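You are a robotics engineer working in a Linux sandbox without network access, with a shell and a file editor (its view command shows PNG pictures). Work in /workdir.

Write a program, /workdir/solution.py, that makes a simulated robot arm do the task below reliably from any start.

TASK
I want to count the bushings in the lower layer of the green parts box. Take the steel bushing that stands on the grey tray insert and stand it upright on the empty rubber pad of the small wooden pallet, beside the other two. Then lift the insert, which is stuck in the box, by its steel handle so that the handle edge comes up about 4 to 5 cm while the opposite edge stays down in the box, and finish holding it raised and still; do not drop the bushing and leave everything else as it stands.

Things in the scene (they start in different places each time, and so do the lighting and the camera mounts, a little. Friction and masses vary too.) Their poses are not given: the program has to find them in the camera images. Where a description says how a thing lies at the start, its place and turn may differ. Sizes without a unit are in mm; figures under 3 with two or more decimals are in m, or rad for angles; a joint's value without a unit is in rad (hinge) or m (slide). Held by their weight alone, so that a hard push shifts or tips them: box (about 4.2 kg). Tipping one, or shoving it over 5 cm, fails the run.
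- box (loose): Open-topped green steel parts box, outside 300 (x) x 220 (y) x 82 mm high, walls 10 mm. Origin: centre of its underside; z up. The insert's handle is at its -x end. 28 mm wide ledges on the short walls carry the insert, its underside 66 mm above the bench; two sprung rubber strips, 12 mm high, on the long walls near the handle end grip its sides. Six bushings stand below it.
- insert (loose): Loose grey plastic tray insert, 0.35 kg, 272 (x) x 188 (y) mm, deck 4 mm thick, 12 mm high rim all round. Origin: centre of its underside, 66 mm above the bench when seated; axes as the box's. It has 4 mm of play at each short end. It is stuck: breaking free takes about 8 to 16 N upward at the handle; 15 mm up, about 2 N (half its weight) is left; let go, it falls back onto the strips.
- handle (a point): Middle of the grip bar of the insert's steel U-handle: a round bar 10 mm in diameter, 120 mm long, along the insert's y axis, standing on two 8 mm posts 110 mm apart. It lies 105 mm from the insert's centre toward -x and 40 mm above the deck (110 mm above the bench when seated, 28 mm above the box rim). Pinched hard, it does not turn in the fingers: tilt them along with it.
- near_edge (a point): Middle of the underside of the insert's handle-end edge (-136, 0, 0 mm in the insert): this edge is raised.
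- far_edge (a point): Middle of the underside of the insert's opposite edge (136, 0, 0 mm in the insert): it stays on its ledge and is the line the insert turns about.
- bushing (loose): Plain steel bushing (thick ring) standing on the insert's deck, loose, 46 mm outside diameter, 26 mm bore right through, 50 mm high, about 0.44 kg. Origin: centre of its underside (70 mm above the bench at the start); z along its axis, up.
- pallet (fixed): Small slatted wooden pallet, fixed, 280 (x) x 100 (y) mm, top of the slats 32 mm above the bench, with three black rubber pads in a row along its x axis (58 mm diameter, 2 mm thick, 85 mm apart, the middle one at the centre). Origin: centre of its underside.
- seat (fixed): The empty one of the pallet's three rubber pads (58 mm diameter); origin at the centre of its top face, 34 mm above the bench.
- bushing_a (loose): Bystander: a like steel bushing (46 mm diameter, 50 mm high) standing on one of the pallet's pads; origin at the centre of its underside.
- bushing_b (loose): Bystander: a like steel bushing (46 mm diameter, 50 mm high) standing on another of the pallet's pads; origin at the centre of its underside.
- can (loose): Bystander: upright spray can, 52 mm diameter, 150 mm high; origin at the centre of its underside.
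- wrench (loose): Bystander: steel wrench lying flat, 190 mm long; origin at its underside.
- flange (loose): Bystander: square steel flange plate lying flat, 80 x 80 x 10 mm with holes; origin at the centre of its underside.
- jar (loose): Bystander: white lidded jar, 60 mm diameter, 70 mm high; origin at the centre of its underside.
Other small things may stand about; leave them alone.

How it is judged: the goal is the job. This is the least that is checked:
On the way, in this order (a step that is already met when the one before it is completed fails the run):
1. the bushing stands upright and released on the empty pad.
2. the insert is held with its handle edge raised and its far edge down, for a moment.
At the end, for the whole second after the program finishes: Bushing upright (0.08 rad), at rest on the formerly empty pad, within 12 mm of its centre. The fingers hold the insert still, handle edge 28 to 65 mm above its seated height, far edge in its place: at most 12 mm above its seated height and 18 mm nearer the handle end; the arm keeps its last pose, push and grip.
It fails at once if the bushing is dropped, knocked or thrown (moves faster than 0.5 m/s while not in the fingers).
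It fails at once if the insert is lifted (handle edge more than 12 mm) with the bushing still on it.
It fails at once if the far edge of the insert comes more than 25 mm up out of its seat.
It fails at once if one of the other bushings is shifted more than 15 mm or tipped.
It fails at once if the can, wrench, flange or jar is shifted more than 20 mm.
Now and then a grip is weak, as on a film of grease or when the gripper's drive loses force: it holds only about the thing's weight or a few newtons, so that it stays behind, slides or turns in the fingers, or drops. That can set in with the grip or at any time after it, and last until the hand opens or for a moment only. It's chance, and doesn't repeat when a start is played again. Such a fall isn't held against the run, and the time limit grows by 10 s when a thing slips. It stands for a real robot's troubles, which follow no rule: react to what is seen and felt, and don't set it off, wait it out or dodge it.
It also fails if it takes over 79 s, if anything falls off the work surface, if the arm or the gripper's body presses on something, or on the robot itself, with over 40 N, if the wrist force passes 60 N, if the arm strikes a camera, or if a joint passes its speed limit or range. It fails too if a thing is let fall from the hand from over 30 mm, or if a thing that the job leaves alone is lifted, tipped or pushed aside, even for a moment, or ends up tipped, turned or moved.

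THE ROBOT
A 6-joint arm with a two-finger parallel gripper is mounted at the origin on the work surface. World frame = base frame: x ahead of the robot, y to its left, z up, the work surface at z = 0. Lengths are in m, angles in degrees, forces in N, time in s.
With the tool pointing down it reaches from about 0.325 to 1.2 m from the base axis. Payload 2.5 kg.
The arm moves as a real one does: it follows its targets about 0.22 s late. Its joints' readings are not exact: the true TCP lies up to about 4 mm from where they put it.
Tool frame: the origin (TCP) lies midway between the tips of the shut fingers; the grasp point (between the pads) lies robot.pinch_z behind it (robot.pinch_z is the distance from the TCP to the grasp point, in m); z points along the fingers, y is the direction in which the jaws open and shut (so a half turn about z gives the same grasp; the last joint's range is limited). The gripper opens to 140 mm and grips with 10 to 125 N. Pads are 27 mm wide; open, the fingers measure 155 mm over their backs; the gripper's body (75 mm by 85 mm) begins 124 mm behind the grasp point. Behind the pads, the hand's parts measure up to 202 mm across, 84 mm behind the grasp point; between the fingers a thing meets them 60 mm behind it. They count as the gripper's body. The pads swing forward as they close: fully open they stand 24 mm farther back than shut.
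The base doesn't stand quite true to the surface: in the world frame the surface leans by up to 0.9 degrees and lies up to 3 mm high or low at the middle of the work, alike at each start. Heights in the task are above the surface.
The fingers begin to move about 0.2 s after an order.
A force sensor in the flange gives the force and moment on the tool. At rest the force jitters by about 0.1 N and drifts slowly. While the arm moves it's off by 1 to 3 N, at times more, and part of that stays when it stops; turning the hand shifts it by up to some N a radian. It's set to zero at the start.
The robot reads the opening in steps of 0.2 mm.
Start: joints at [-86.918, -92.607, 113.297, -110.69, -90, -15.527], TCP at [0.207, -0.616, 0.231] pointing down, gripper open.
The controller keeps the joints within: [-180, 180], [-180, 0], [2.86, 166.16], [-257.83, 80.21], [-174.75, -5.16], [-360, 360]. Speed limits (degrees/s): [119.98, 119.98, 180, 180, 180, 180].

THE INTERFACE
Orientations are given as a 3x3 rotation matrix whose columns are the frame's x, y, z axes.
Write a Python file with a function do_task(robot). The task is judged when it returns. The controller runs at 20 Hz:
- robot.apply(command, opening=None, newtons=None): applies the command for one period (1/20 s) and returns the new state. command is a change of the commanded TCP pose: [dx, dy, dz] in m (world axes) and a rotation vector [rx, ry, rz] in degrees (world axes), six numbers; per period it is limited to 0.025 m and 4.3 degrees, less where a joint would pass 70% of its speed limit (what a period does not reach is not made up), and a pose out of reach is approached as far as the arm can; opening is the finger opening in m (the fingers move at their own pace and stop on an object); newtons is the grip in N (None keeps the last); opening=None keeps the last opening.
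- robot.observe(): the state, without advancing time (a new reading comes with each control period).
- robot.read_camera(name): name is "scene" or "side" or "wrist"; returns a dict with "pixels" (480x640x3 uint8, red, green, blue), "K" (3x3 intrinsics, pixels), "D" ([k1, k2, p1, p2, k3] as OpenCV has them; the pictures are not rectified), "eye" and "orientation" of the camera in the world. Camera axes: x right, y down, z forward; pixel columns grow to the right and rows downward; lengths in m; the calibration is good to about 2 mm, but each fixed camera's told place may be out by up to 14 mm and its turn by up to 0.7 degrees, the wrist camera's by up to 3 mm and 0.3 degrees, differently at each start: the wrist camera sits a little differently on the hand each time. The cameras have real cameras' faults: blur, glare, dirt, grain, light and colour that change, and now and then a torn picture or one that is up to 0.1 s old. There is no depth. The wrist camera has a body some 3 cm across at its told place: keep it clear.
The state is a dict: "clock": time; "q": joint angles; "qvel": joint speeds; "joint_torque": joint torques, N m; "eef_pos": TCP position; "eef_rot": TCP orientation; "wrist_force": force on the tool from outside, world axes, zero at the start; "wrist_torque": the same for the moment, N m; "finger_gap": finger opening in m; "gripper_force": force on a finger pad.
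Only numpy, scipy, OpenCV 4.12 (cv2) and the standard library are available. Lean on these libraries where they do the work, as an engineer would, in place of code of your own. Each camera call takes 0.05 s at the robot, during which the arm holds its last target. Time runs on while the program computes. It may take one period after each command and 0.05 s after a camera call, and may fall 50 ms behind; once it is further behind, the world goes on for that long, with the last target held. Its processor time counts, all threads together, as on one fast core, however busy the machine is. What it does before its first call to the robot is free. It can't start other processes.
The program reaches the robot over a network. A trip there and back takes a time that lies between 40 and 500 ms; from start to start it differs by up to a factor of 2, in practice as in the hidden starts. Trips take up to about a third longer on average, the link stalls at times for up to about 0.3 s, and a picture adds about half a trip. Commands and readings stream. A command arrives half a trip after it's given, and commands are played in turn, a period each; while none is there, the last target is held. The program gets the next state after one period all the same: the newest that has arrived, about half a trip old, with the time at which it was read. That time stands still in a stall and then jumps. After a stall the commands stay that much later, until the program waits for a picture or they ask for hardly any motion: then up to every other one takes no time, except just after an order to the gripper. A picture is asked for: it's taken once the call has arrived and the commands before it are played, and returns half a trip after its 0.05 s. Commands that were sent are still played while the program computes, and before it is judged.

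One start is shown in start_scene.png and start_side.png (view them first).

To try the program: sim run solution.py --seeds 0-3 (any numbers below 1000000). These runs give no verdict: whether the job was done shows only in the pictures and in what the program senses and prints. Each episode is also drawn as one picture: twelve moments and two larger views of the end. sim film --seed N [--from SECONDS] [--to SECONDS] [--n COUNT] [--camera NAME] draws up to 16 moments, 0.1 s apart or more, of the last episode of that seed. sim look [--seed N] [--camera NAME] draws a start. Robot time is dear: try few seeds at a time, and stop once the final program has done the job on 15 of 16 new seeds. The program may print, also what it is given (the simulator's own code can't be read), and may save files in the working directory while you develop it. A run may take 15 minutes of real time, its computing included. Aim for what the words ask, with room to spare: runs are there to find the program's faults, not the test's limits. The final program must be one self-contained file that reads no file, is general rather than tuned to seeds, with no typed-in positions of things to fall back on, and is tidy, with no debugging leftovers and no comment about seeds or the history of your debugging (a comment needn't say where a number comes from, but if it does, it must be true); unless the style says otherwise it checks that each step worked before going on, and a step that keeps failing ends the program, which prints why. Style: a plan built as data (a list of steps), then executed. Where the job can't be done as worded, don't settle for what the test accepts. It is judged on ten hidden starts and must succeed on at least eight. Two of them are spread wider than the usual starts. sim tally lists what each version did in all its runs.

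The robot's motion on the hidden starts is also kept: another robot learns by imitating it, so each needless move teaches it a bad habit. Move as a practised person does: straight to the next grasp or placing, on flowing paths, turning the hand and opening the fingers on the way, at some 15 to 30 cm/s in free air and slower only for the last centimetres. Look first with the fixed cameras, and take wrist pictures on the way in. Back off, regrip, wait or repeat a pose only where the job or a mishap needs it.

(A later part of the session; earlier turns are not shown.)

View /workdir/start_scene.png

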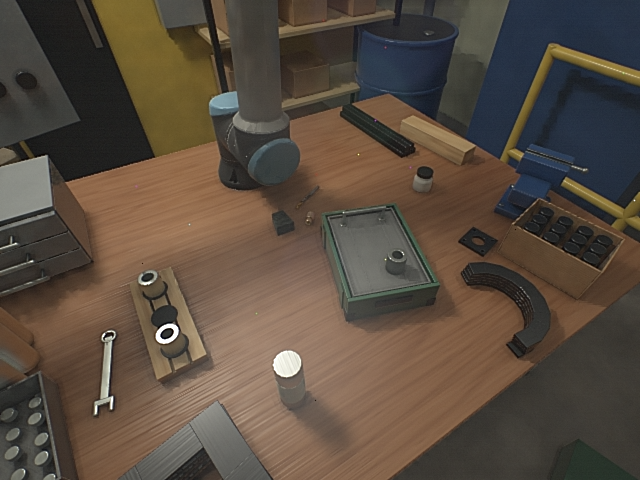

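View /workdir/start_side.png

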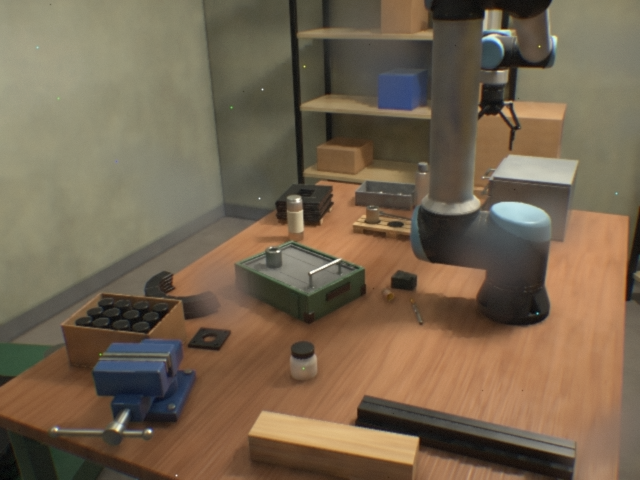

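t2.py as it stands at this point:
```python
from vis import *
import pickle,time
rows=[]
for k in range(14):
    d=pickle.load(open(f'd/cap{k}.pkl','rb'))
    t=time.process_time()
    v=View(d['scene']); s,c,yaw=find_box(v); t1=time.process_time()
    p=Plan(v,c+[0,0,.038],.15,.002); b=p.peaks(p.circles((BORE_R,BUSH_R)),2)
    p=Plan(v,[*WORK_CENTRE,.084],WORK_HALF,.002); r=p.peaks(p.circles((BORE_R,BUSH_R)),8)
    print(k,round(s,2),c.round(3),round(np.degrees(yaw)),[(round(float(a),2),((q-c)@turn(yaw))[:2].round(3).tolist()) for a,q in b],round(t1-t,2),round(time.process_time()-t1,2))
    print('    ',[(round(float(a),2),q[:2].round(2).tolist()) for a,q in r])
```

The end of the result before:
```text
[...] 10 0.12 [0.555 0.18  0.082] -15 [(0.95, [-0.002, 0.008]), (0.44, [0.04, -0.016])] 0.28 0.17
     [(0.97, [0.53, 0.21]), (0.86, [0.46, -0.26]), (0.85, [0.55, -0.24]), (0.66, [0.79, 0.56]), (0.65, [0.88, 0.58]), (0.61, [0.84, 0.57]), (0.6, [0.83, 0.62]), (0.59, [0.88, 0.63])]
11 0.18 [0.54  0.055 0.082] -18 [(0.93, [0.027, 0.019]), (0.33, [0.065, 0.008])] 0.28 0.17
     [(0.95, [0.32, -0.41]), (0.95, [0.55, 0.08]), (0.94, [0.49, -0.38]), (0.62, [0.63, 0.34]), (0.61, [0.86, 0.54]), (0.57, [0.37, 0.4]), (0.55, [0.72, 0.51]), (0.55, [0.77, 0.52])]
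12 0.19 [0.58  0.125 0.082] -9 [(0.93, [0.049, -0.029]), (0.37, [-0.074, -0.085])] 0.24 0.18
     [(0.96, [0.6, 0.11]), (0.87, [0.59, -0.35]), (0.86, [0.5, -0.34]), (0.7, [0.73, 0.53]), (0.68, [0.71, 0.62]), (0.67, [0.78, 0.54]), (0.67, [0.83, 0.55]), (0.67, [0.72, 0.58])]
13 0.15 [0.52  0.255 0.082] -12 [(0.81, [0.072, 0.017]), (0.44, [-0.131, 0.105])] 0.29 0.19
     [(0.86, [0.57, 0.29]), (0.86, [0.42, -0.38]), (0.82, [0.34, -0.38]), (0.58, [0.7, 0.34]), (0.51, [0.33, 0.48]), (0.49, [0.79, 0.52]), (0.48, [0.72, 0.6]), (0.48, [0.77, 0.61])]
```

```bash
cd /workdir; cat > scout_body.py <<'E'

import pickle, os
from scipy.ndimage import convolve1d
DOWN=np.diag([1.,-1,-1])
def rot(p): return turn(p[3])@DOWN@Rotation.from_euler('XY',p[4:6]).as_matrix()
def do_task(robot):
    s=robot.observe(); log={'shots':[],'states':[]}
    pose=np.r_[s['eef_pos'],np.arctan2(s['eef_rot'][1,0],s['eef_rot'][0,0]),0,0]
    def shot(n):
        c=robot.read_camera(n); log['shots'].append((n,c,robot.observe(),pose.copy())); return View(c)
    def go(target,opening=None,v=.28):
        nonlocal pose
        target=np.array(target,float)
        n=int(np.ceil(max(np.linalg.norm(target[:3]-pose[:3])/v,abs(target[3]-pose[3])/1.2)*20))
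        path=np.vstack([[pose]*4,np.linspace(pose,target,n+1),[target]*4])
        w=np.hanning(11)[1:-1]; path=convolve1d(path,w/w.sum(),axis=0,mode='nearest')
        for p in path[1:]:
            st=robot.apply(np.r_[p[:3]-pose[:3],Rotation.from_matrix(rot(p)@rot(pose).T).as_rotvec(degrees=True)],opening); pose=p
            log['states'].append((st,p))
    v=shot('scene'); _,c,yaw=find_box(v)
    p=Plan(v,c+[0,0,.038],.15,.002); b=p.peaks(p.circles((BORE_R,BUSH_R)),1)[0][1]
    p=Plan(v,[*WORK_CENTRE,.084],WORK_HALF,.002); r=[q for _,q in p.peaks(p.circles((BORE_R,BUSH_R)),3) if np.linalg.norm(q-b)>.15][:2]
    m=(r[0]+r[1])/2
    log.update(box=(c,yaw),b=b,r=r)
    go([m[0],m[1],.2,0,0,0],.08); shot('wrist'); shot('wrist')
    go([b[0],b[1],.19,yaw,0,0]); shot('wrist'); shot('wrist')
    h=c+turn(yaw)@[-.105,0,0]
    go([h[0],h[1],.17,yaw+np.pi/2,0,0],.05); shot('wrist'); shot('wrist')
    pickle.dump(log,open(f'd/scout_{c[0]:.3f}_{c[1]:.3f}.pkl','wb'))
E
cat vis.py scout_body.py > scout.py; sim run scout.py --seeds 14-16; python3 -c "
import pickle,glob,cv2,numpy as np
np.set_printoptions(precision=4,suppress=True,linewidth=150)
rows=[]
for f in sorted(glob.glob('d/scout*')):
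    L=pickle.load(open(f,'rb'))
    rows.append(np.hstack([s[1]['pixels'] for s in L['shots'][1::2]]))
    for n,c,s,p in L['shots']: print(n,round(s['clock'],2),c['eye'],s['eef_pos']-p[:3],s['wrist_force'],s['finger_gap'])
cv2.imwrite('o.png',np.vstack(rows)[...,::-1])"
```

View /workdir/o.png

```text
seed 14: ran (8.83 s, 0.13 s of it while the program computed)
  peaks (forces smoothed over 0.04 s; joint_speed as a share of its limit): {'wrist_N': 1.29, 'joint_speed': 0.37}
seed 15: ran (9.26 s, 0.14 s of it while the program computed)
  peaks (forces smoothed over 0.04 s; joint_speed as a share of its limit): {'wrist_N': 1.31, 'joint_speed': 0.34}
seed 16: ran (8.77 s, 0.17 s of it while the program computed)
  peaks (forces smoothed over 0.04 s; joint_speed as a share of its limit): {'wrist_N': 1.32, 'joint_speed': 0.36}
seed 14 drawn, picture: /workdir/pics/film_17_14.png
seed 15 drawn, picture: /workdir/pics/film_17_15.png
seed 16 drawn, picture: /workdir/pics/film_17_16.png
3 run
scene 0.17 [ 1.0325 -0.298   0.7431] [ 0.  0. -0.] [-0.0335 -0.0894 -0.0352] 0.14008
wrist 2.48 [ 0.4978 -0.2967  0.4248] [-0.0036 -0.0063  0.0005] [ 0.6394  0.8714 -0.3458] 0.08007
wrist 2.71 [ 0.5061 -0.2812  0.4238] [-0.0005 -0.0008  0.0001] [ 0.7968 -0.1256 -0.0146] 0.08007
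wrist 5.05 [0.6062 0.1804 0.4141] [-0.0011 -0.0063  0.0002] [ 1.1539  0.4147 -0.6658] 0.08007
wrist 5.27 [0.6088 0.1954 0.4136] [-0.0002 -0.0008  0.    ] [ 0.8847 -0.0256 -0.15  ] 0.08007
wrist 7.25 [0.4238 0.272  0.3945] [0.0022 0.0002 0.0004] [ 1.2435  1.1747 -0.2566] 0.049980000000000004
wrist 7.47 [0.4143 0.2721 0.3937] [0.0003 0.     0.0001] [ 0.9298  1.3406 -0.0982] 0.049980000000000004
scene 0.2 [ 1.0154 -0.3175  0.7314] [-0. -0. -0.] [-0.0016  0.0765 -0.1287] 0.14008
wrist 2.45 [ 0.4847 -0.3265  0.4249] [-0.0034 -0.0057  0.0005] [-3.32    0.0659  0.393 ] 0.08007
wrist 2.72 [ 0.4934 -0.3105  0.4237] [-0.0003 -0.0005  0.    ] [-3.3859 -1.0382 -0.0095] 0.08007
wrist 5.12 [0.6107 0.1184 0.4141] [-0.0016 -0.0067  0.0003] [-2.5238  0.209   0.5704] 0.08007
wrist 5.39 [0.6139 0.1326 0.4136] [-0.0001 -0.0006  0.    ] [-3.0264 -0.5677  0.2112] 0.08007
wrist 7.63 [0.5152 0.2862 0.3945] [ 0.0014 -0.0007  0.0003] [-3.852  -4.338   0.3133] 0.049980000000000004
wrist 7.89 [0.5076 0.2912 0.3937] [ 0.0001 -0.0001  0.    ] [-3.4835 -4.4198  0.2977] 0.049980000000000004
scene 0.17 [ 1.0427 -0.291   0.7297] [-0. -0.  0.] [ 0.0385 -0.0814 -0.1171] 0.14008
wrist 2.76 [ 0.447  -0.2153  0.4247] [-0.0018 -0.0054  0.0004] [ 3.8137  3.6684 -0.1946] 0.08007
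wrist 2.99 [ 0.4527 -0.1987  0.4237] [-0.0002 -0.0006  0.    ] [4.2993 3.2885 0.1889] 0.08007
wrist 4.92 [0.6121 0.089  0.4143] [-0.0033 -0.0066  0.0003] [ 4.2777  2.9897 -0.093 ] 0.08007
wrist 5.17 [0.6186 0.1018 0.4137] [-0.0003 -0.0007  0.    ] [4.1552 2.5577 0.4407] 0.08007
wrist 7.17 [0.5018 0.2203 0.3945] [ 0.0015 -0.0003  0.0004] [ 2.0713  8.7524 -0.1554] 0.049980000000000004
wrist 7.4 [0.4939 0.2231 0.3937] [ 0.0002 -0.      0.    ] [1.8693 8.4459 0.0298] 0.049980000000000004
```

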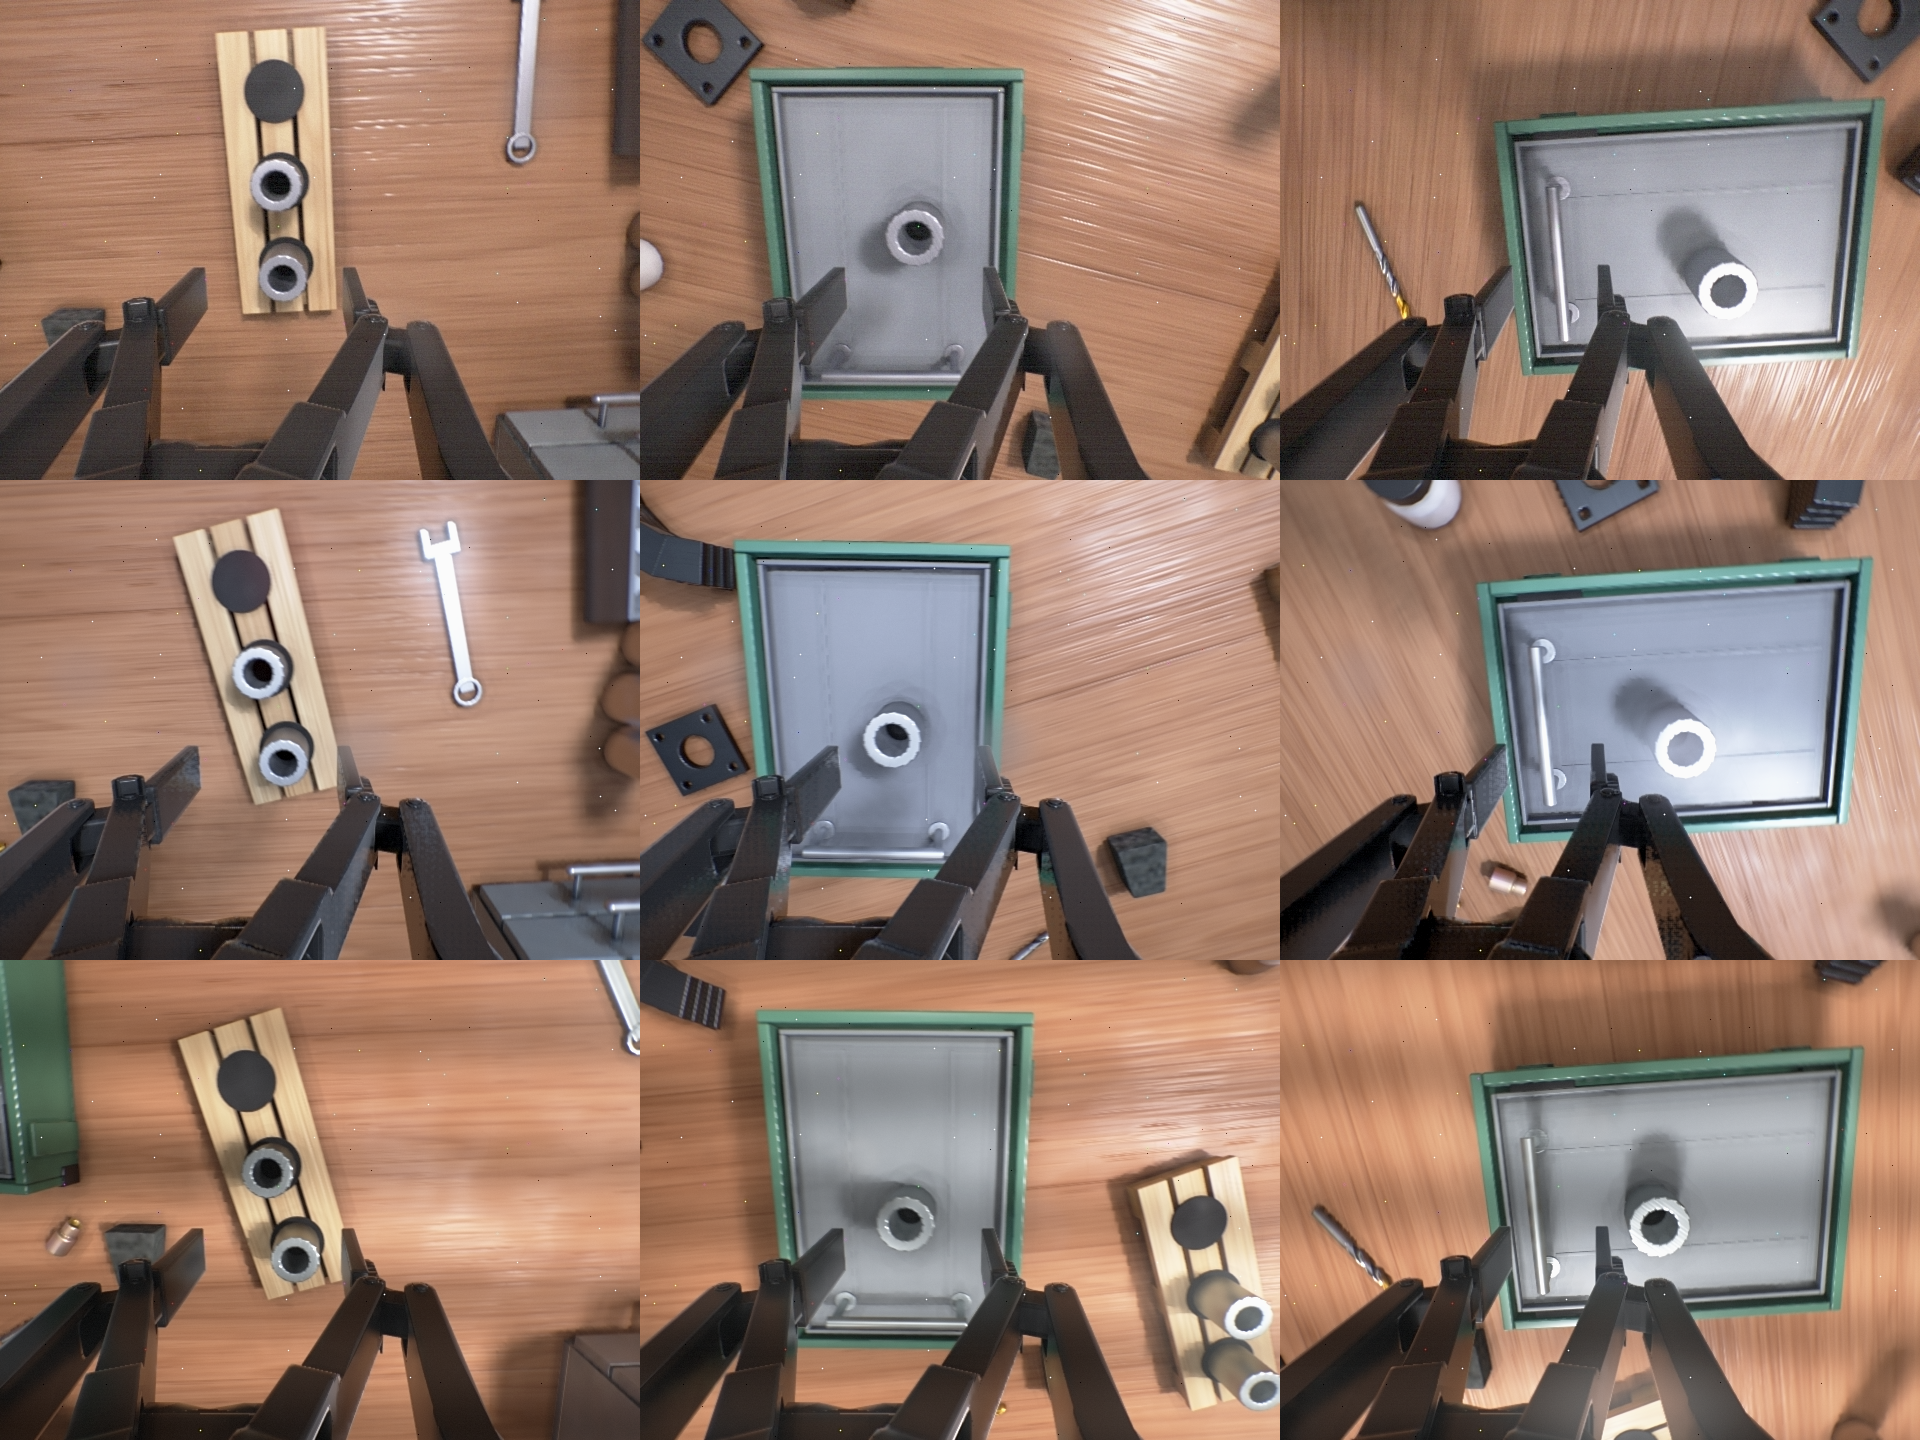

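```bash
cd /workdir; python3 -c "
import pickle,glob,cv2,numpy as np
rows=[]
for f in sorted(glob.glob('d/scout*'))[::2]:
    L=pickle.load(open(f,'rb'))
    rows.append(np.hstack([cv2.resize(L['shots'][i][1]['pixels'][60:400,a:b],None,fx=2.6,fy=2.6,interpolation=cv2.INTER_CUBIC) for i,a,b in ((3,90,400),(5,180,620))]))
cv2.imwrite('o.png',np.vstack(rows)[...,::-1])"
```

View /workdir/o.png

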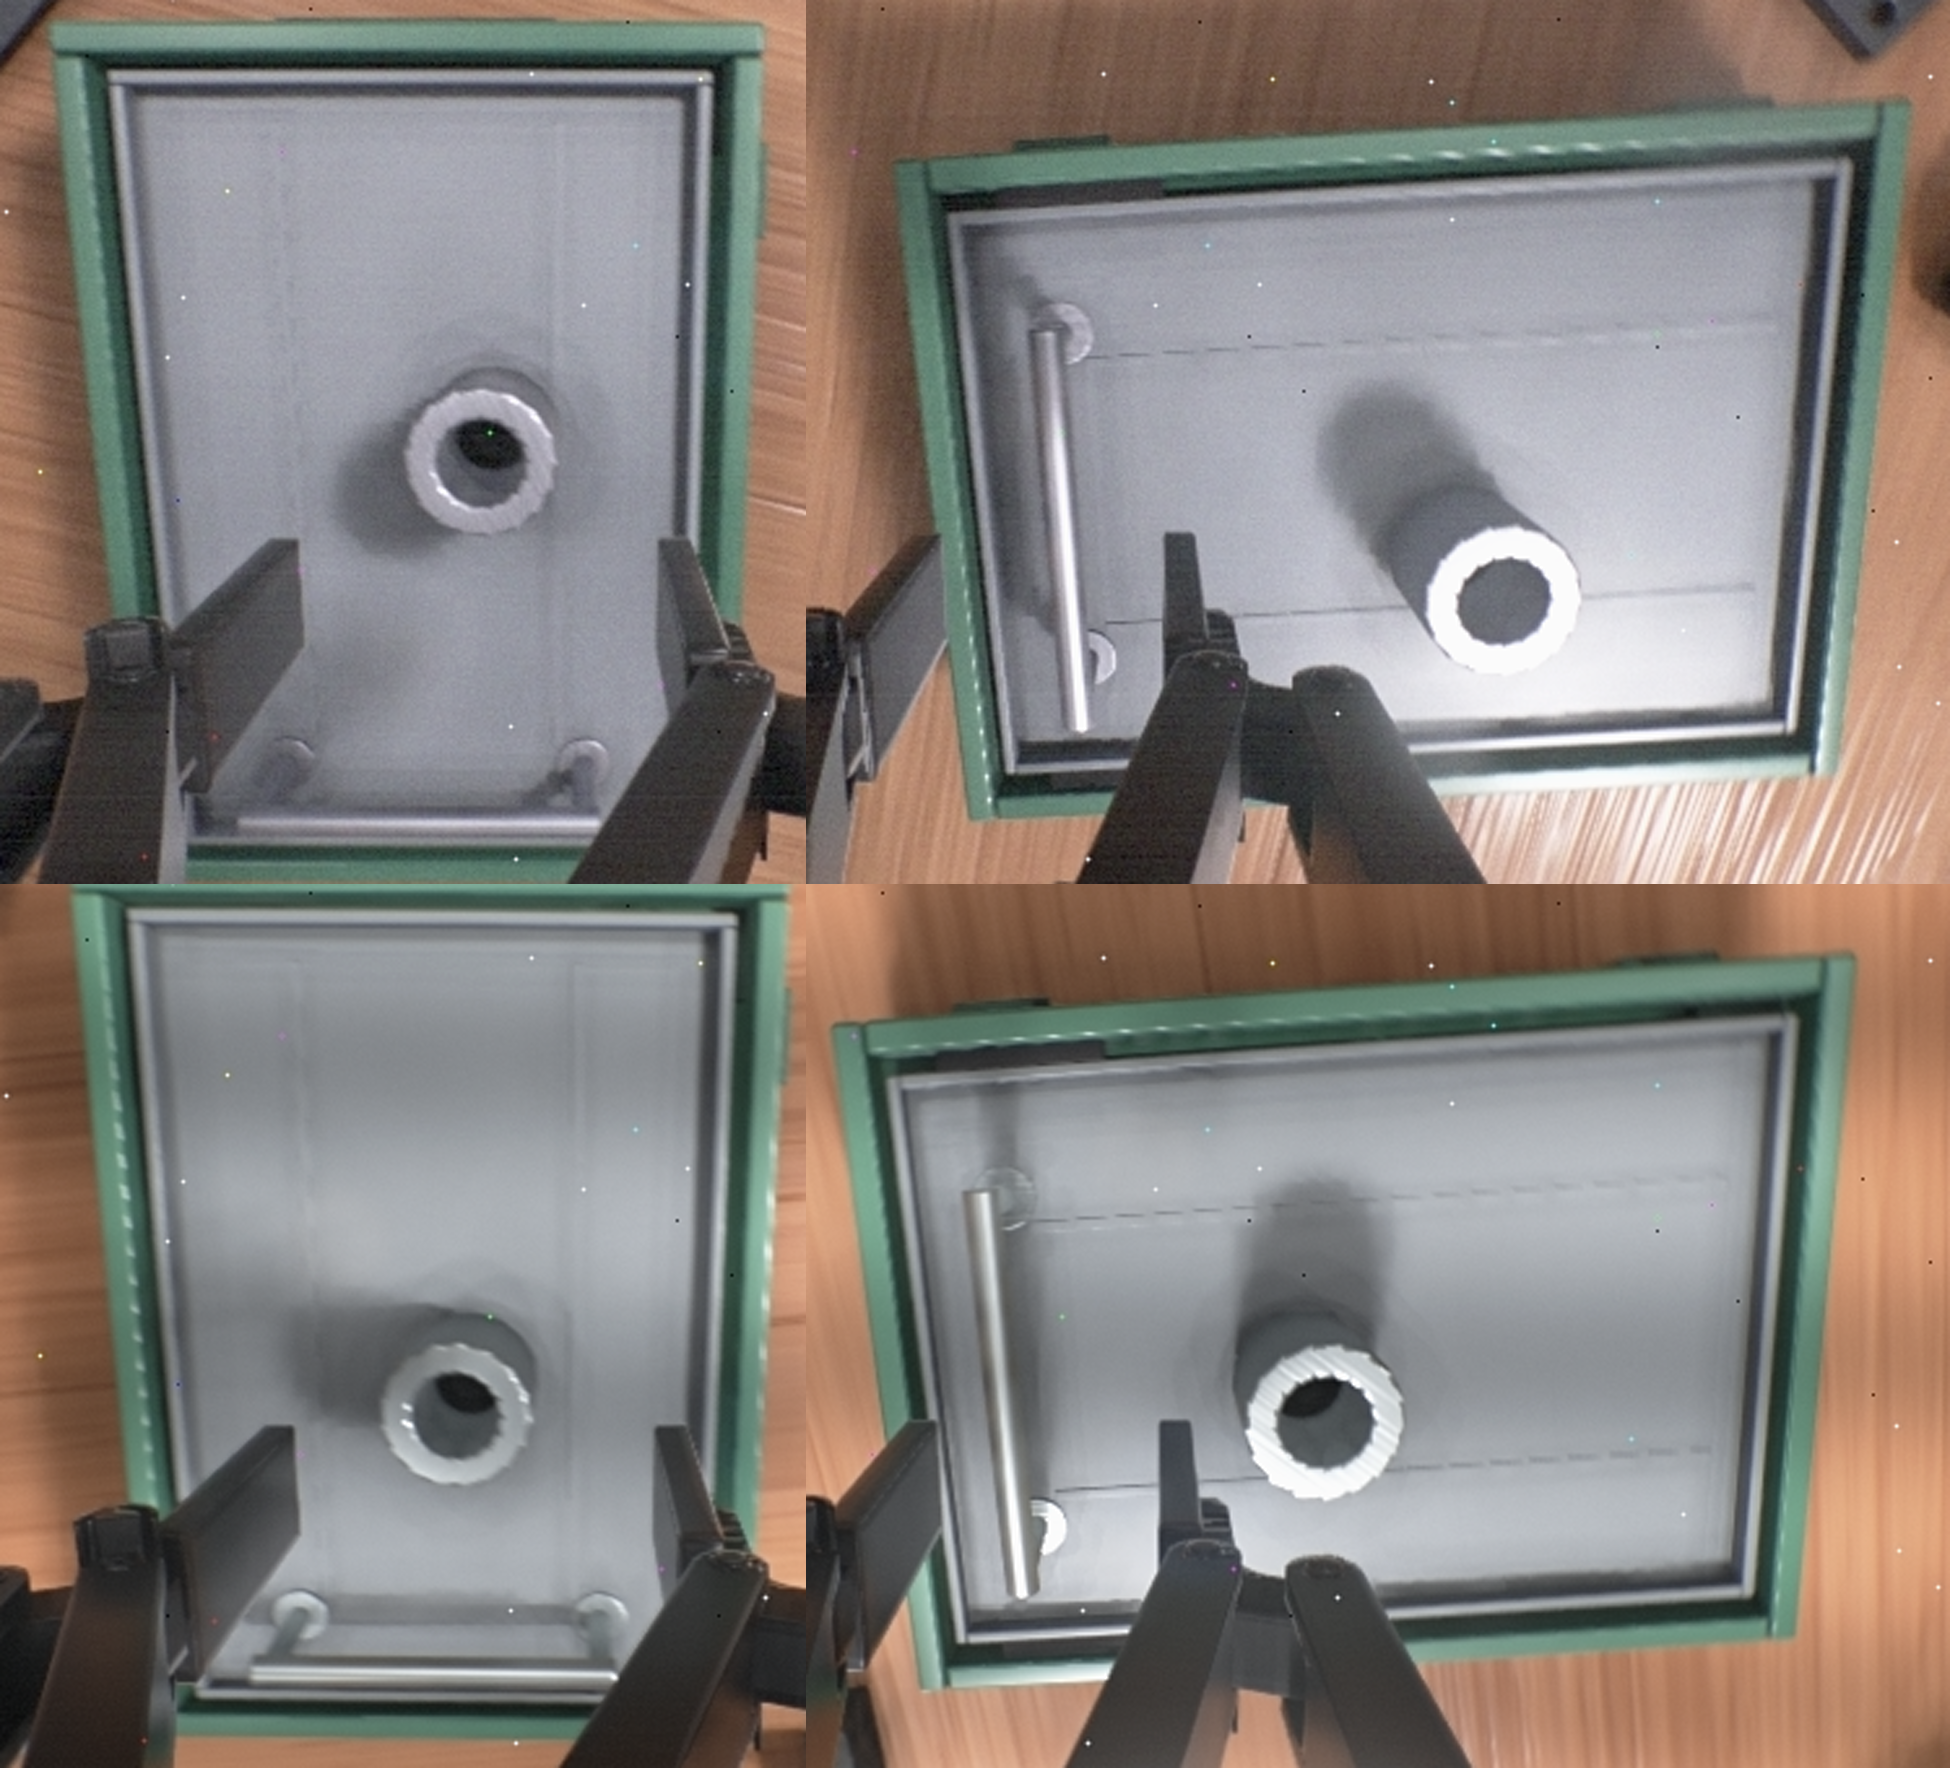

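```bash
cd /workdir; cat > vision.py <<'E'
"""Move the bushing from the tray insert to the pallet's empty pad, then lift the insert by its handle.

The scene camera gives rough poses; one wrist picture on each way in makes them exact.
The job is the list PLAN at the end of the file, run by do_task.
"""
from collections import namedtuple
from itertools import combinations

import cv2
import numpy as np
from scipy.ndimage import convolve1d
from scipy.optimize import least_squares
from scipy.spatial.transform import Rotation

cv2.setNumThreads(1)

# The things, in m. A pose is [x, y, z, yaw, pitch, roll] in m and rad.
BOX_HALF, BOX_TOP = (0.150, 0.110), 0.082
INSERT_HALF, INSERT_SEAT, INSERT_DECK, INSERT_RIM = (0.136, 0.094), 0.066, 0.004, 0.016
HANDLE, BAR_RADIUS, BAR_HALF = np.array([-0.105, 0.0, 0.044]), 0.005, 0.060
BUSH_RADIUS, BORE_RADIUS, BUSH_HEIGHT = 0.023, 0.013, 0.050
PALLET_HALF, PALLET_TOP = (0.140, 0.050), 0.032
PAD_RADIUS, PAD_TOP, PAD_PITCH = 0.029, 0.034, 0.085
UP = np.array([0.0, 0.0, 1.0])

# The part of the bench in front of the arm that is searched.
WORK_CENTRE, WORK_HALF = np.array([0.55, 0.0]), np.array([0.42, 0.65])


class StepFailed(Exception):
    """A step did not give what it should; the text says why."""


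def pose_of(position, yaw=0.0, pitch=0.0, roll=0.0):
    return np.array([*position, yaw, pitch, roll], float)


def axes(pose):
    return Rotation.from_euler("ZYX", pose[3:]).as_matrix()


def to_world(pose, points):
    return pose[:3] + np.asarray(points, float) @ axes(pose).T


def to_local(pose, points):
    return (np.asarray(points, float) - pose[:3]) @ axes(pose)


def nearest_half_turn(angle, wanted):
    """The angle, give or take half turns, that lies nearest to the wanted one."""
    return angle + np.pi * np.round((wanted - angle) / np.pi)


# ---------------------------------------------------------------- edge models

# Points on a thing's edges, the edges' directions, the directions across them, and for each point
# the mix of red, green and blue that falls across the edge (all zero: any change counts).
Edges = namedtuple("Edges", "points along across falling")
ANY, LIGHT, DARK, GREEN = (0, 0, 0), (0.4, 0.2, 0.4), (-0.4, -0.3, -0.3), (-1, 1, 0)


def join(*models):
    return Edges(*(np.vstack(part) for part in zip(*models)))


def line(start, end, across, falling, count=24):
    along = np.subtract(end, start) / np.linalg.norm(np.subtract(end, start))
    points = np.linspace(start, end, count + 2)[1:-1]
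    return Edges(points, *(np.tile(v, (count, 1)) for v in (along, across, falling)))


def rectangle(half, z, falling):
    x, y = half
    return join(*(line((s * x, -y, z), (s * x, y, z), (s, 0, 0), falling) for s in (-1, 1)),
                *(line((-x, s * y, z), (x, s * y, z), (0, s, 0), falling, 32) for s in (-1, 1)))


def circle(centre, radius, falling, count=48):
    angle = np.linspace(0, 2 * np.pi, count, endpoint=False)
    out = np.column_stack([np.cos(angle), np.sin(angle), 0 * angle])
    return Edges(np.add(centre, radius * out), np.cross(UP, out), out, np.tile(falling, (count, 1)))


BOX_EDGES = rectangle(BOX_HALF, BOX_TOP, GREEN)
INSERT_EDGES = rectangle(INSERT_HALF, INSERT_RIM, LIGHT)
BAR_EDGES = join(*(line(HANDLE + (s * BAR_RADIUS, -BAR_HALF, 0), HANDLE + (s * BAR_RADIUS, BAR_HALF, 0),
                        (s, 0, 0), ANY) for s in (-1, 1)))
RING_EDGES = join(circle((0, 0, 0), BUSH_RADIUS, ANY), circle((0, 0, 0), BORE_RADIUS, DARK, 32))


def pallet_edges(slot):
    """The pallet's outline and its empty pad; slot is -1, 0 or 1 along the row."""
    return join(rectangle(PALLET_HALF, PALLET_TOP, ANY),
                circle((slot * PAD_PITCH, 0, PAD_TOP), PAD_RADIUS, DARK, 96))


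# ---------------------------------------------------------------- pictures

class View:
    """One calibrated picture. hidden(points) tells which world points the hand covers in it."""

    def __init__(self, shot, hidden=None):
        self.K, self.D = np.asarray(shot["K"]), np.ravel(shot["D"])
        self.eye, self.axes = np.asarray(shot["eye"]), np.asarray(shot["orientation"])
        self.hidden = hidden or (lambda points: np.zeros(len(points), bool))
        self.image = cv2.GaussianBlur(shot["pixels"].astype(np.float32), (0, 0), 0.7)
        self.floor = np.float32(0.15 * self.image.mean() + 2)

    def project(self, points):
        """Pixels of world points; written out because cv2.projectPoints is too slow for whole maps."""
        q = (points - self.eye) @ self.axes
        depth = np.maximum(q[..., 2], 1e-3)
        x, y = q[..., 0] / depth, q[..., 1] / depth
        k1, k2, p1, p2, k3 = self.D
        r2 = np.minimum(x * x + y * y, 1.5)
        gain = 1 + r2 * (k1 + r2 * (k2 + r2 * k3))
        u = x * gain + 2 * p1 * x * y + p2 * (r2 + 2 * x * x)
        v = y * gain + 2 * p2 * x * y + p1 * (r2 + 2 * y * y)
        return np.stack([self.K[0, 0] * u + self.K[0, 2], self.K[1, 1] * v + self.K[1, 2]], -1)

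    def sample(self, pixels):
        return cv2.remap(self.image, pixels.astype(np.float32), None, cv2.INTER_LINEAR,
                         borderMode=cv2.BORDER_REPLICATE)

    def match(self, model, pose, reach):
        """Search across each visible edge point, reach pixels either way, for the picture's edge.

        Returns the model's visible points, the pixels found, their normals and a trust from 0 to 1.
        """
        turn, points = axes(pose), to_world(pose, model.points)
        pixels = self.project(points)
        along = self.project(points + 1e-3 * model.along @ turn.T) - pixels
        across = self.project(points + 1e-3 * model.across @ turn.T) - pixels
        normal = along[:, ::-1] * (1, -1) / np.linalg.norm(along, axis=1, keepdims=True)
        normal *= np.sign((normal * across).sum(1, keepdims=True))
        seen = ((pixels > 4) & (pixels < np.array(self.image.shape[1::-1]) - 5)).all(1) & ~self.hidden(points)
        if seen.sum() < 12:
            raise StepFailed("the thing is out of the camera's sight")
        pixels, normal, falling = pixels[seen], normal[seen], model.falling[seen]
        steps = np.arange(-reach - 1, reach + 1.01, 0.25)
        profile = self.sample(pixels[:, None] + steps[:, None] * normal[:, None])
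        fall, steps = profile[:, :-8] - profile[:, 8:], steps[4:-4]
        strength = np.where(falling.any(1)[:, None], np.einsum("nsc,nc->ns", fall, falling), abs(fall).mean(2))
        best = (strength * np.exp(-0.5 * (steps / reach) ** 2)).argmax(1)
        near = abs(steps - steps[best, None]) <= 0.75
        best = np.where(near, strength, -np.inf).argmax(1)
        rows = np.arange(len(best))
        contrast = np.maximum(strength[rows, best], 0) / (profile[rows, best + 4].mean(1) + self.floor)
        trust = np.minimum(contrast / 0.08, 1) * (best > 0) * (best < len(steps) - 1)
        return model.points[seen], pixels + steps[best, None] * normal, normal, trust

    def support(self, model, pose, tolerance=1.0):
        """The share of the visible edge points that have an edge of the picture under them."""
        points, found, normal, trust = self.match(model, pose, 2 + tolerance)
        miss = ((self.project(to_world(pose, points)) - found) * normal).sum(1)
        return float(np.mean(trust * (abs(miss) <= tolerance)))

    def fit(self, model, guess, spread, reaches=(5, 3, 2)):
        """Refine a pose on the picture's edges; spread is how far each of its numbers may be out."""
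        spread = np.asarray(spread, float)
        free = np.diag(spread)[spread > 0]
        change = np.zeros(len(free))
        for reach in reaches:
            points, found, normal, trust = self.match(model, guess + change @ free, reach)

            def misses(x):
                miss = ((self.project(to_world(guess + x @ free, points)) - found) * normal).sum(1)
                return np.r_[trust * np.arcsinh(miss * 5 / reach) * reach / 5, x]

            change = least_squares(misses, change, loss="soft_l1", f_scale=0.5, max_nfev=8, diff_step=None).x
        return guess + change @ free


class Map:
    """A picture laid out on a level plane, as if seen from straight above, in log colours."""

    def __init__(self, view, centre, half, step):
        n = np.ceil(np.broadcast_to(half, 2) / step).astype(int)
        i, j = np.mgrid[-n[0]:n[0] + 1, -n[1]:n[1] + 1]
        self.points, self.step = np.asarray(centre) + step * np.dstack([i, j, 0 * i]), step
        self.image = np.log(view.sample(view.project(self.points)) + view.floor)

    def circles(self, *radii):
        """At each place, from -1 to 1: how well the edges around it follow circles of these radii."""
        image = cv2.GaussianBlur(self.image, (0, 0), 0.8)
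        gx, gy = cv2.Sobel(image, -1, 0, 1), cv2.Sobel(image, -1, 1, 0)
        xx, yy, xy = (np.einsum("ijc,ijc->ij", a, b) for a, b in ((gx, gx), (gy, gy), (gx, gy)))
        norm = xx + yy + 2 * np.median((xx + yy)[::3, ::3]) + 0.02
        n = int(max(radii) / self.step) + 2
        i, j = np.mgrid[-n:n + 1, -n:n + 1]
        bands = [np.exp(-0.5 * ((np.hypot(i, j) - radius / self.step) / 0.6) ** 2) for radius in radii]
        band, angle = np.mean([b / b.sum() for b in bands], 0), 2 * np.arctan2(j, i)
        return (cv2.filter2D((xx - yy) / norm, -1, band * np.cos(angle))
                + cv2.filter2D(2 * xy / norm, -1, band * np.sin(angle)))

    def peaks(self, score, count):
        """The best local maxima, as (score, world point)."""
        size = 2 * int(0.02 / self.step) + 1
        i, j = np.nonzero(score == cv2.dilate(score, np.ones((size, size), np.uint8)))
        return [(float(score[i[k], j[k]]), self.points[i[k], j[k]]) for k in np.argsort(-score[i, j])[:count]]


# ---------------------------------------------------------------- finding things

def green_frame(view, centre, half, step, yaws):
    """The box pose whose rim stands out greenest from its inside and its surroundings."""
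    plan = Map(view, [*centre, BOX_TOP], half, step)
    green = plan.image[..., 1] - plan.image[..., 0]
    n = int(0.2 / step)
    i, j = np.mgrid[-n:n + 1, -n:n + 1] * step
    found = []
    for yaw in yaws:
        c, s = np.cos(yaw), np.sin(yaw)
        outside = np.maximum(abs(c * i + s * j) - BOX_HALF[0], abs(c * j - s * i) - BOX_HALF[1])
        bands = [np.exp(-0.5 * ((outside - at) / width) ** 2)
                 for at, width in ((-0.005, 0.8 * step), (-0.025, 0.007), (0.018, 0.007))]
        kernel = sum(weight * band / band.sum() for weight, band in zip((1, -0.7, -0.3), bands))
        _, score, _, (column, row) = cv2.minMaxLoc(cv2.filter2D(green, -1, kernel))
        found.append((score, pose_of(plan.points[row, column] - BOX_TOP * UP, yaw)))
    score, pose = max(found, key=lambda f: f[0])
    if score < 0.03:
        raise StepFailed("no green box in the picture")
    return pose


def find_box(view, near=None):
    """The box to within a few mm, up to a half turn."""
    if near is None:
        near = green_frame(view, WORK_CENTRE, WORK_HALF, 0.008, np.radians(np.arange(-90, 90, 6)))
    return green_frame(view, near[:2], 0.22, 0.004, near[3] + np.radians(np.arange(-4, 5, 2)))


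def find_ring(view, centre, half, step, least=0.5):
    """The middle of the top of an upright bushing near the given point, at that point's height."""
    plan = Map(view, centre, half, step)
    score, point = plan.peaks(plan.circles(BORE_RADIUS, BUSH_RADIUS), 1)[0]
    if score < least:
        raise StepFailed("no upright bushing where one should be")
    return point


def find_pallet(view):
    """The pallet's pose and its empty slot, from two bushings in a row with a dark pad."""
    plan = Map(view, [*WORK_CENTRE, PAD_TOP + BUSH_HEIGHT], WORK_HALF, 0.0025)
    found = []
    for (score_a, a), (score_b, b) in combinations(plan.peaks(plan.circles(BORE_RADIUS, BUSH_RADIUS), 10), 2):
        apart = np.linalg.norm(b - a)
        yaw = nearest_half_turn(np.arctan2(*(b - a)[1::-1]), 0.0)
        for slot in (-1, 0, 1):
            if abs(apart - PAD_PITCH * (1 if slot else 2)) < 0.014:
                guess = pose_of([*(a + b)[:2] / 2, 0.0], yaw)
                guess[:3] = to_world(guess, (slot * PAD_PITCH / 2, 0, 0))
                found.append((score_a + score_b, guess, slot))
    fitted = []
    for score, guess, slot in sorted(found, key=lambda f: -f[0])[:4]:
        pose = view.fit(pallet_edges(slot), guess, (0.005, 0.005, 0, 0.04, 0, 0), (3, 2))
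        fitted.append((score + 2 * view.support(pallet_edges(slot), pose), pose, slot))
    if DEBUG: print('   pallet',[(round(f[0],2),f[2]) for f in fitted])
    score, pose, slot = max(fitted, key=lambda f: f[0], default=(0, None, None))
    if score < 2.0:
        raise StepFailed("no pallet with two bushings and an empty pad in the picture")
    return pose, slot
DEBUG=1
E
cat > t2.py <<'E'
from vision import *
import pickle,time,glob
np.set_printoptions(precision=4,suppress=True,linewidth=170)
for k in range(14):
    d=pickle.load(open(f'd/cap{k}.pkl','rb'))
    t=time.process_time()
    v=View(d['scene']); b=find_box(v); t1=time.process_time()
    p,s=find_pallet(v)
    print(k,b,p,s,round(t1-t,2),round(time.process_time()-t1,2))
for f in sorted(glob.glob('d/scout*')):
    L=pickle.load(open(f,'rb')); S=[View(s[1]) for s in L['shots']]
    b=find_box(S[0]); p,s=find_pallet(S[0]); print(f,b,p,s)
    for v in S[1:3]:
        seat=to_world(p,(s*PAD_PITCH,0,PAD_TOP)); m=Map(v,seat,.06,.001); sc,q=m.peaks(m.circles(PAD_RADIUS),1)[0]
        g=p.copy(); g[:3]+=q-seat
        r=v.fit(pallet_edges(s),g,(.004,.004,.005,.04,0,0)); print('  pal',round(sc,2),r,v.support(pallet_edges(s),r))
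    for v in S[3:]:
        t=time.process_time()
        g=find_box(v,b); r=v.fit(BOX_EDGES,g,(.004,.004,.005,.03,.01,.01)); 
        g2=r.copy(); g2[2]+=INSERT_SEAT
        i=v.fit(INSERT_EDGES,g2,(.004,.004,.005,.03,.01,.01),(4,3,2))
        q=find_ring(v,L['b'],.06,.001); q=v.fit(RING_EDGES,pose_of(q),(.004,.004,.005,0,0,0))
        bar=v.fit(BAR_EDGES,i,(.002,0,0,0,0,0),(3,2))
        print('  box',r,round(v.support(BOX_EDGES,r),2),'ins',to_local(r,i[:3]),i[3:]-r[3:],round(v.support(INSERT_EDGES,i),2),'ring',q[:3],round(v.support(RING_EDGES,q),2),'bar',(bar-i)[0].round(4),round(v.support(BAR_EDGES,bar),2),round(time.process_time()-t,2))
E
OMP_NUM_THREADS=1 python3 t2.py
```

```text
   pallet [(2.49, -1), (3.17, 1), (1.99, 0), (1.84, -1)]
0 [ 0.814  -0.644   0.     -0.0698  0.      0.    ] [ 0.4258 -0.2385  0.     -0.1627  0.      0.    ] 1 0.12 0.34
   pallet [(2.31, -1), (3.38, 1), (1.69, 0), (1.85, -1)]
1 [0.53   0.22   0.     0.3142 0.     0.    ] [ 0.4286 -0.2866  0.     -0.0215  0.      0.    ] 1 0.12 0.32
   pallet [(3.42, -1), (2.42, 1), (1.82, 0), (1.74, 0)]
2 [ 0.582   0.044   0.     -0.1396  0.      0.    ] [ 0.4948 -0.1846  0.      0.1737  0.      0.    ] -1 0.13 0.31
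   pallet [(3.48, 0), (1.85, -1), (1.84, 1), (2.09, -1)]
3 [ 0.566   0.128   0.     -0.2793  0.      0.    ] [ 0.5328 -0.2503  0.      0.0655  0.      0.    ] 0 0.12 0.29
   pallet [(3.31, 0), (1.89, 0)]
4 [ 0.478   0.22    0.     -0.2793  0.      0.    ] [ 0.3966 -0.2823  0.     -0.0638  0.      0.    ] 0 0.13 0.21
   pallet [(3.27, -1), (2.55, 1), (1.95, -1), (1.84, 1)]
5 [0.582  0.008  0.     0.0698 0.     0.    ] [ 0.4231 -0.27    0.      0.232   0.      0.    ] -1 0.12 0.28
   pallet [(2.34, -1), (3.53, 1), (1.53, 0)]
6 [ 0.566   0.108   0.     -0.0698  0.      0.    ] [ 0.4122 -0.2589  0.      0.1526  0.      0.    ] 1 0.11 0.25
   pallet [(3.36, 0), (2.27, -1), (1.76, 1), (1.57, 0)]
7 [ 0.538   0.08    0.     -0.2094  0.      0.    ] [ 0.4554 -0.1505  0.      0.0159  0.      0.    ] 0 0.12 0.26
   pallet [(3.51, -1), (2.47, 1), (1.77, 0), (1.81, 0)]
8 [0.554  0.136  0.     0.2094 0.     0.    ] [ 0.5081 -0.2518  0.      0.1431  0.      0.    ] -1 0.12 0.3
   pallet [(3.08, -1), (2.25, 1), (1.66, -1), (1.45, 1)]
9 [0.586  0.064  0.     0.2094 0.     0.    ] [ 0.4064 -0.3191  0.     -0.0409  0.      0.    ] -1 0.13 0.29
   pallet [(3.44, -1), (2.56, 1)]
10 [ 0.554   0.18    0.     -0.2443  0.      0.    ] [ 0.4645 -0.2566  0.      0.2094  0.      0.    ] -1 0.12 0.2
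   pallet [(3.5, 0), (1.72, -1), (1.66, 1), (1.68, 0)]
11 [ 0.542   0.056   0.     -0.3142  0.      0.    ] [ 0.4038 -0.3946  0.      0.1501  0.      0.    ] 0 0.13 0.28
   pallet [(3.43, -1), (2.43, 1), (2.18, -1), (2.21, 1)]
12 [ 0.578   0.128   0.     -0.1745  0.      0.    ] [ 0.504  -0.3452  0.     -0.0507  0.      0.    ] -1 0.12 0.31
   pallet [(2.46, -1), (3.41, 1), (2.81, 0), (2.78, -1)]
13 [ 0.518   0.252   0.     -0.2443  0.      0.    ] [ 0.4191 -0.3809  0.     -0.0253  0.      0.    ] 1 0.13 0.31
   pallet [(2.18, -1), (3.33, 1), (2.74, 0), (2.76, -1)]
d/scout_0.510_0.220.pkl [0.51   0.22   0.     0.2793 0.     0.    ] [ 0.4719 -0.2519  0.      0.0096  0.      0.    ] 1
  pal 0.82 [ 0.4729 -0.2606 -0.0001  0.0057  0.      0.    ] 0.7493214153217124
  pal 0.82 [ 0.4728 -0.2597 -0.0001 -0.0034  0.      0.    ] 0.8037311013071702
  box [ 0.5126  0.2146  0.0017  0.2478 -0.0042  0.0084] 0.71 ins [-0.0001 -0.0003  0.0635] [ 0.0012 -0.0041  0.0004] 0.81 ring [0.535  0.1957 0.1101] 0.66 bar -0.0004 0.69 0.28
  box [ 0.5126  0.2145  0.0019  0.2494 -0.0041  0.0054] 0.73 ins [-0.0002 -0.0003  0.0629] [-0.0002 -0.0028  0.0007] 0.85 ring [0.5343 0.1952 0.1079] 0.71 bar -0.0001 0.5 0.26
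  box [ 0.5144  0.2123  0.0014  0.2492 -0.0042  0.0058] 0.8 ins [0.0001 0.0001 0.0632] [-0.0004 -0.      0.0004] 0.92 ring [0.5425 0.1905 0.1146] 0.65 bar 0.0017 0.23 0.25
  box [ 0.5146  0.2123  0.0015  0.2491 -0.0043  0.0058] 0.8 ins [ 0.     -0.      0.0629] [ 0.001  -0.001   0.0045] 0.94 ring [0.5445 0.1897 0.1114] 0.56 bar 0.0017 0.33 0.25
   pallet [(2.31, -1), (3.42, 1), (2.78, 0), (1.56, 0)]
d/scout_0.560_0.195.pkl [ 0.562   0.196   0.     -0.3142  0.      0.    ] [ 0.456  -0.2752  0.      0.1904  0.      0.    ] 1
  pal 0.82 [ 0.4538 -0.2735  0.0005  0.1889  0.      0.    ] 0.7200017994302542
  pal 0.78 [ 0.4535 -0.2737  0.0011  0.1873  0.      0.    ] 0.7370390086080401
  box [ 0.5565  0.2086  0.0034 -0.3227  0.004   0.0083] 0.72 ins [ 0.0001 -0.0003  0.0629] [-0.0001 -0.0011  0.0033] 0.78 ring [0.5466 0.1917 0.1135] 0.7 bar -0.0014 0.56 0.24
  box [ 0.5564  0.2085  0.0034 -0.3223  0.0052  0.0075] 0.75 ins [ 0.0001 -0.0002  0.0626] [ 0.0008 -0.0018  0.0082] 0.83 ring [0.5462 0.1917 0.1122] 0.64 bar -0.0021 0.31 0.29
  box [ 0.553   0.2043  0.0028 -0.3218 -0.0035  0.0026] 0.83 ins [ 0.0002 -0.0001  0.0633] [-0.0004  0.0017  0.0048] 0.93 ring [0.5462 0.1833 0.1166] 0.81 bar 0.0017 0.56 0.3
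  box [ 0.553   0.2042  0.0028 -0.3229 -0.0009  0.0027] 0.82 ins [ 0.     -0.0002  0.0628] [ 0.0008 -0.0012  0.003 ] 0.91 ring [0.5467 0.1834 0.1175] 0.6 bar 0.0018 0.56 0.31
   pallet [(2.1, -1), (3.26, 1), (2.67, 0), (1.43, -1)]
d/scout_0.565_0.140.pkl [ 0.562   0.144   0.     -0.1047  0.      0.    ] [ 0.4136 -0.1626  0.      0.2458  0.      0.    ] 1
  pal 0.79 [ 0.3981 -0.1695  0.0004  0.2345  0.      0.    ] 0.7327647647346404
  pal 0.78 [ 0.3981 -0.1697  0.0007  0.2356  0.      0.    ] 0.7197921454725763
  box [ 0.5476  0.1457  0.0023 -0.1112 -0.0019  0.0041] 0.76 ins [ 0.     -0.0006  0.0636] [ 0.001  -0.0065  0.004 ] 0.87 ring [0.5297 0.1383 0.1114] 0.72 bar -0.0013 0.83 0.25
  box [ 0.5476  0.1456  0.0023 -0.1095 -0.0022  0.0019] 0.8 ins [ 0.0001 -0.0003  0.0631] [-0.0013 -0.0018  0.0054] 0.84 ring [0.5288 0.1382 0.11  ] 0.64 bar -0.0018 0.82 0.27
  box [ 0.5493  0.1423  0.0025 -0.1097 -0.0039  0.0072] 0.8 ins [-0.0001 -0.0003  0.063 ] [ 0.0004 -0.0035  0.0008] 0.89 ring [0.5348 0.13   0.1152] 0.59 bar 0.0024 0.49 0.22
  box [ 0.5494  0.1421  0.0022 -0.109  -0.007   0.007 ] 0.84 ins [ 0.0002 -0.0002  0.0632] [-0.0013  0.0019 -0.0008] 0.91 ring [0.5349 0.1294 0.1126] 0.59 bar 0.0023 0.54 0.23
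```

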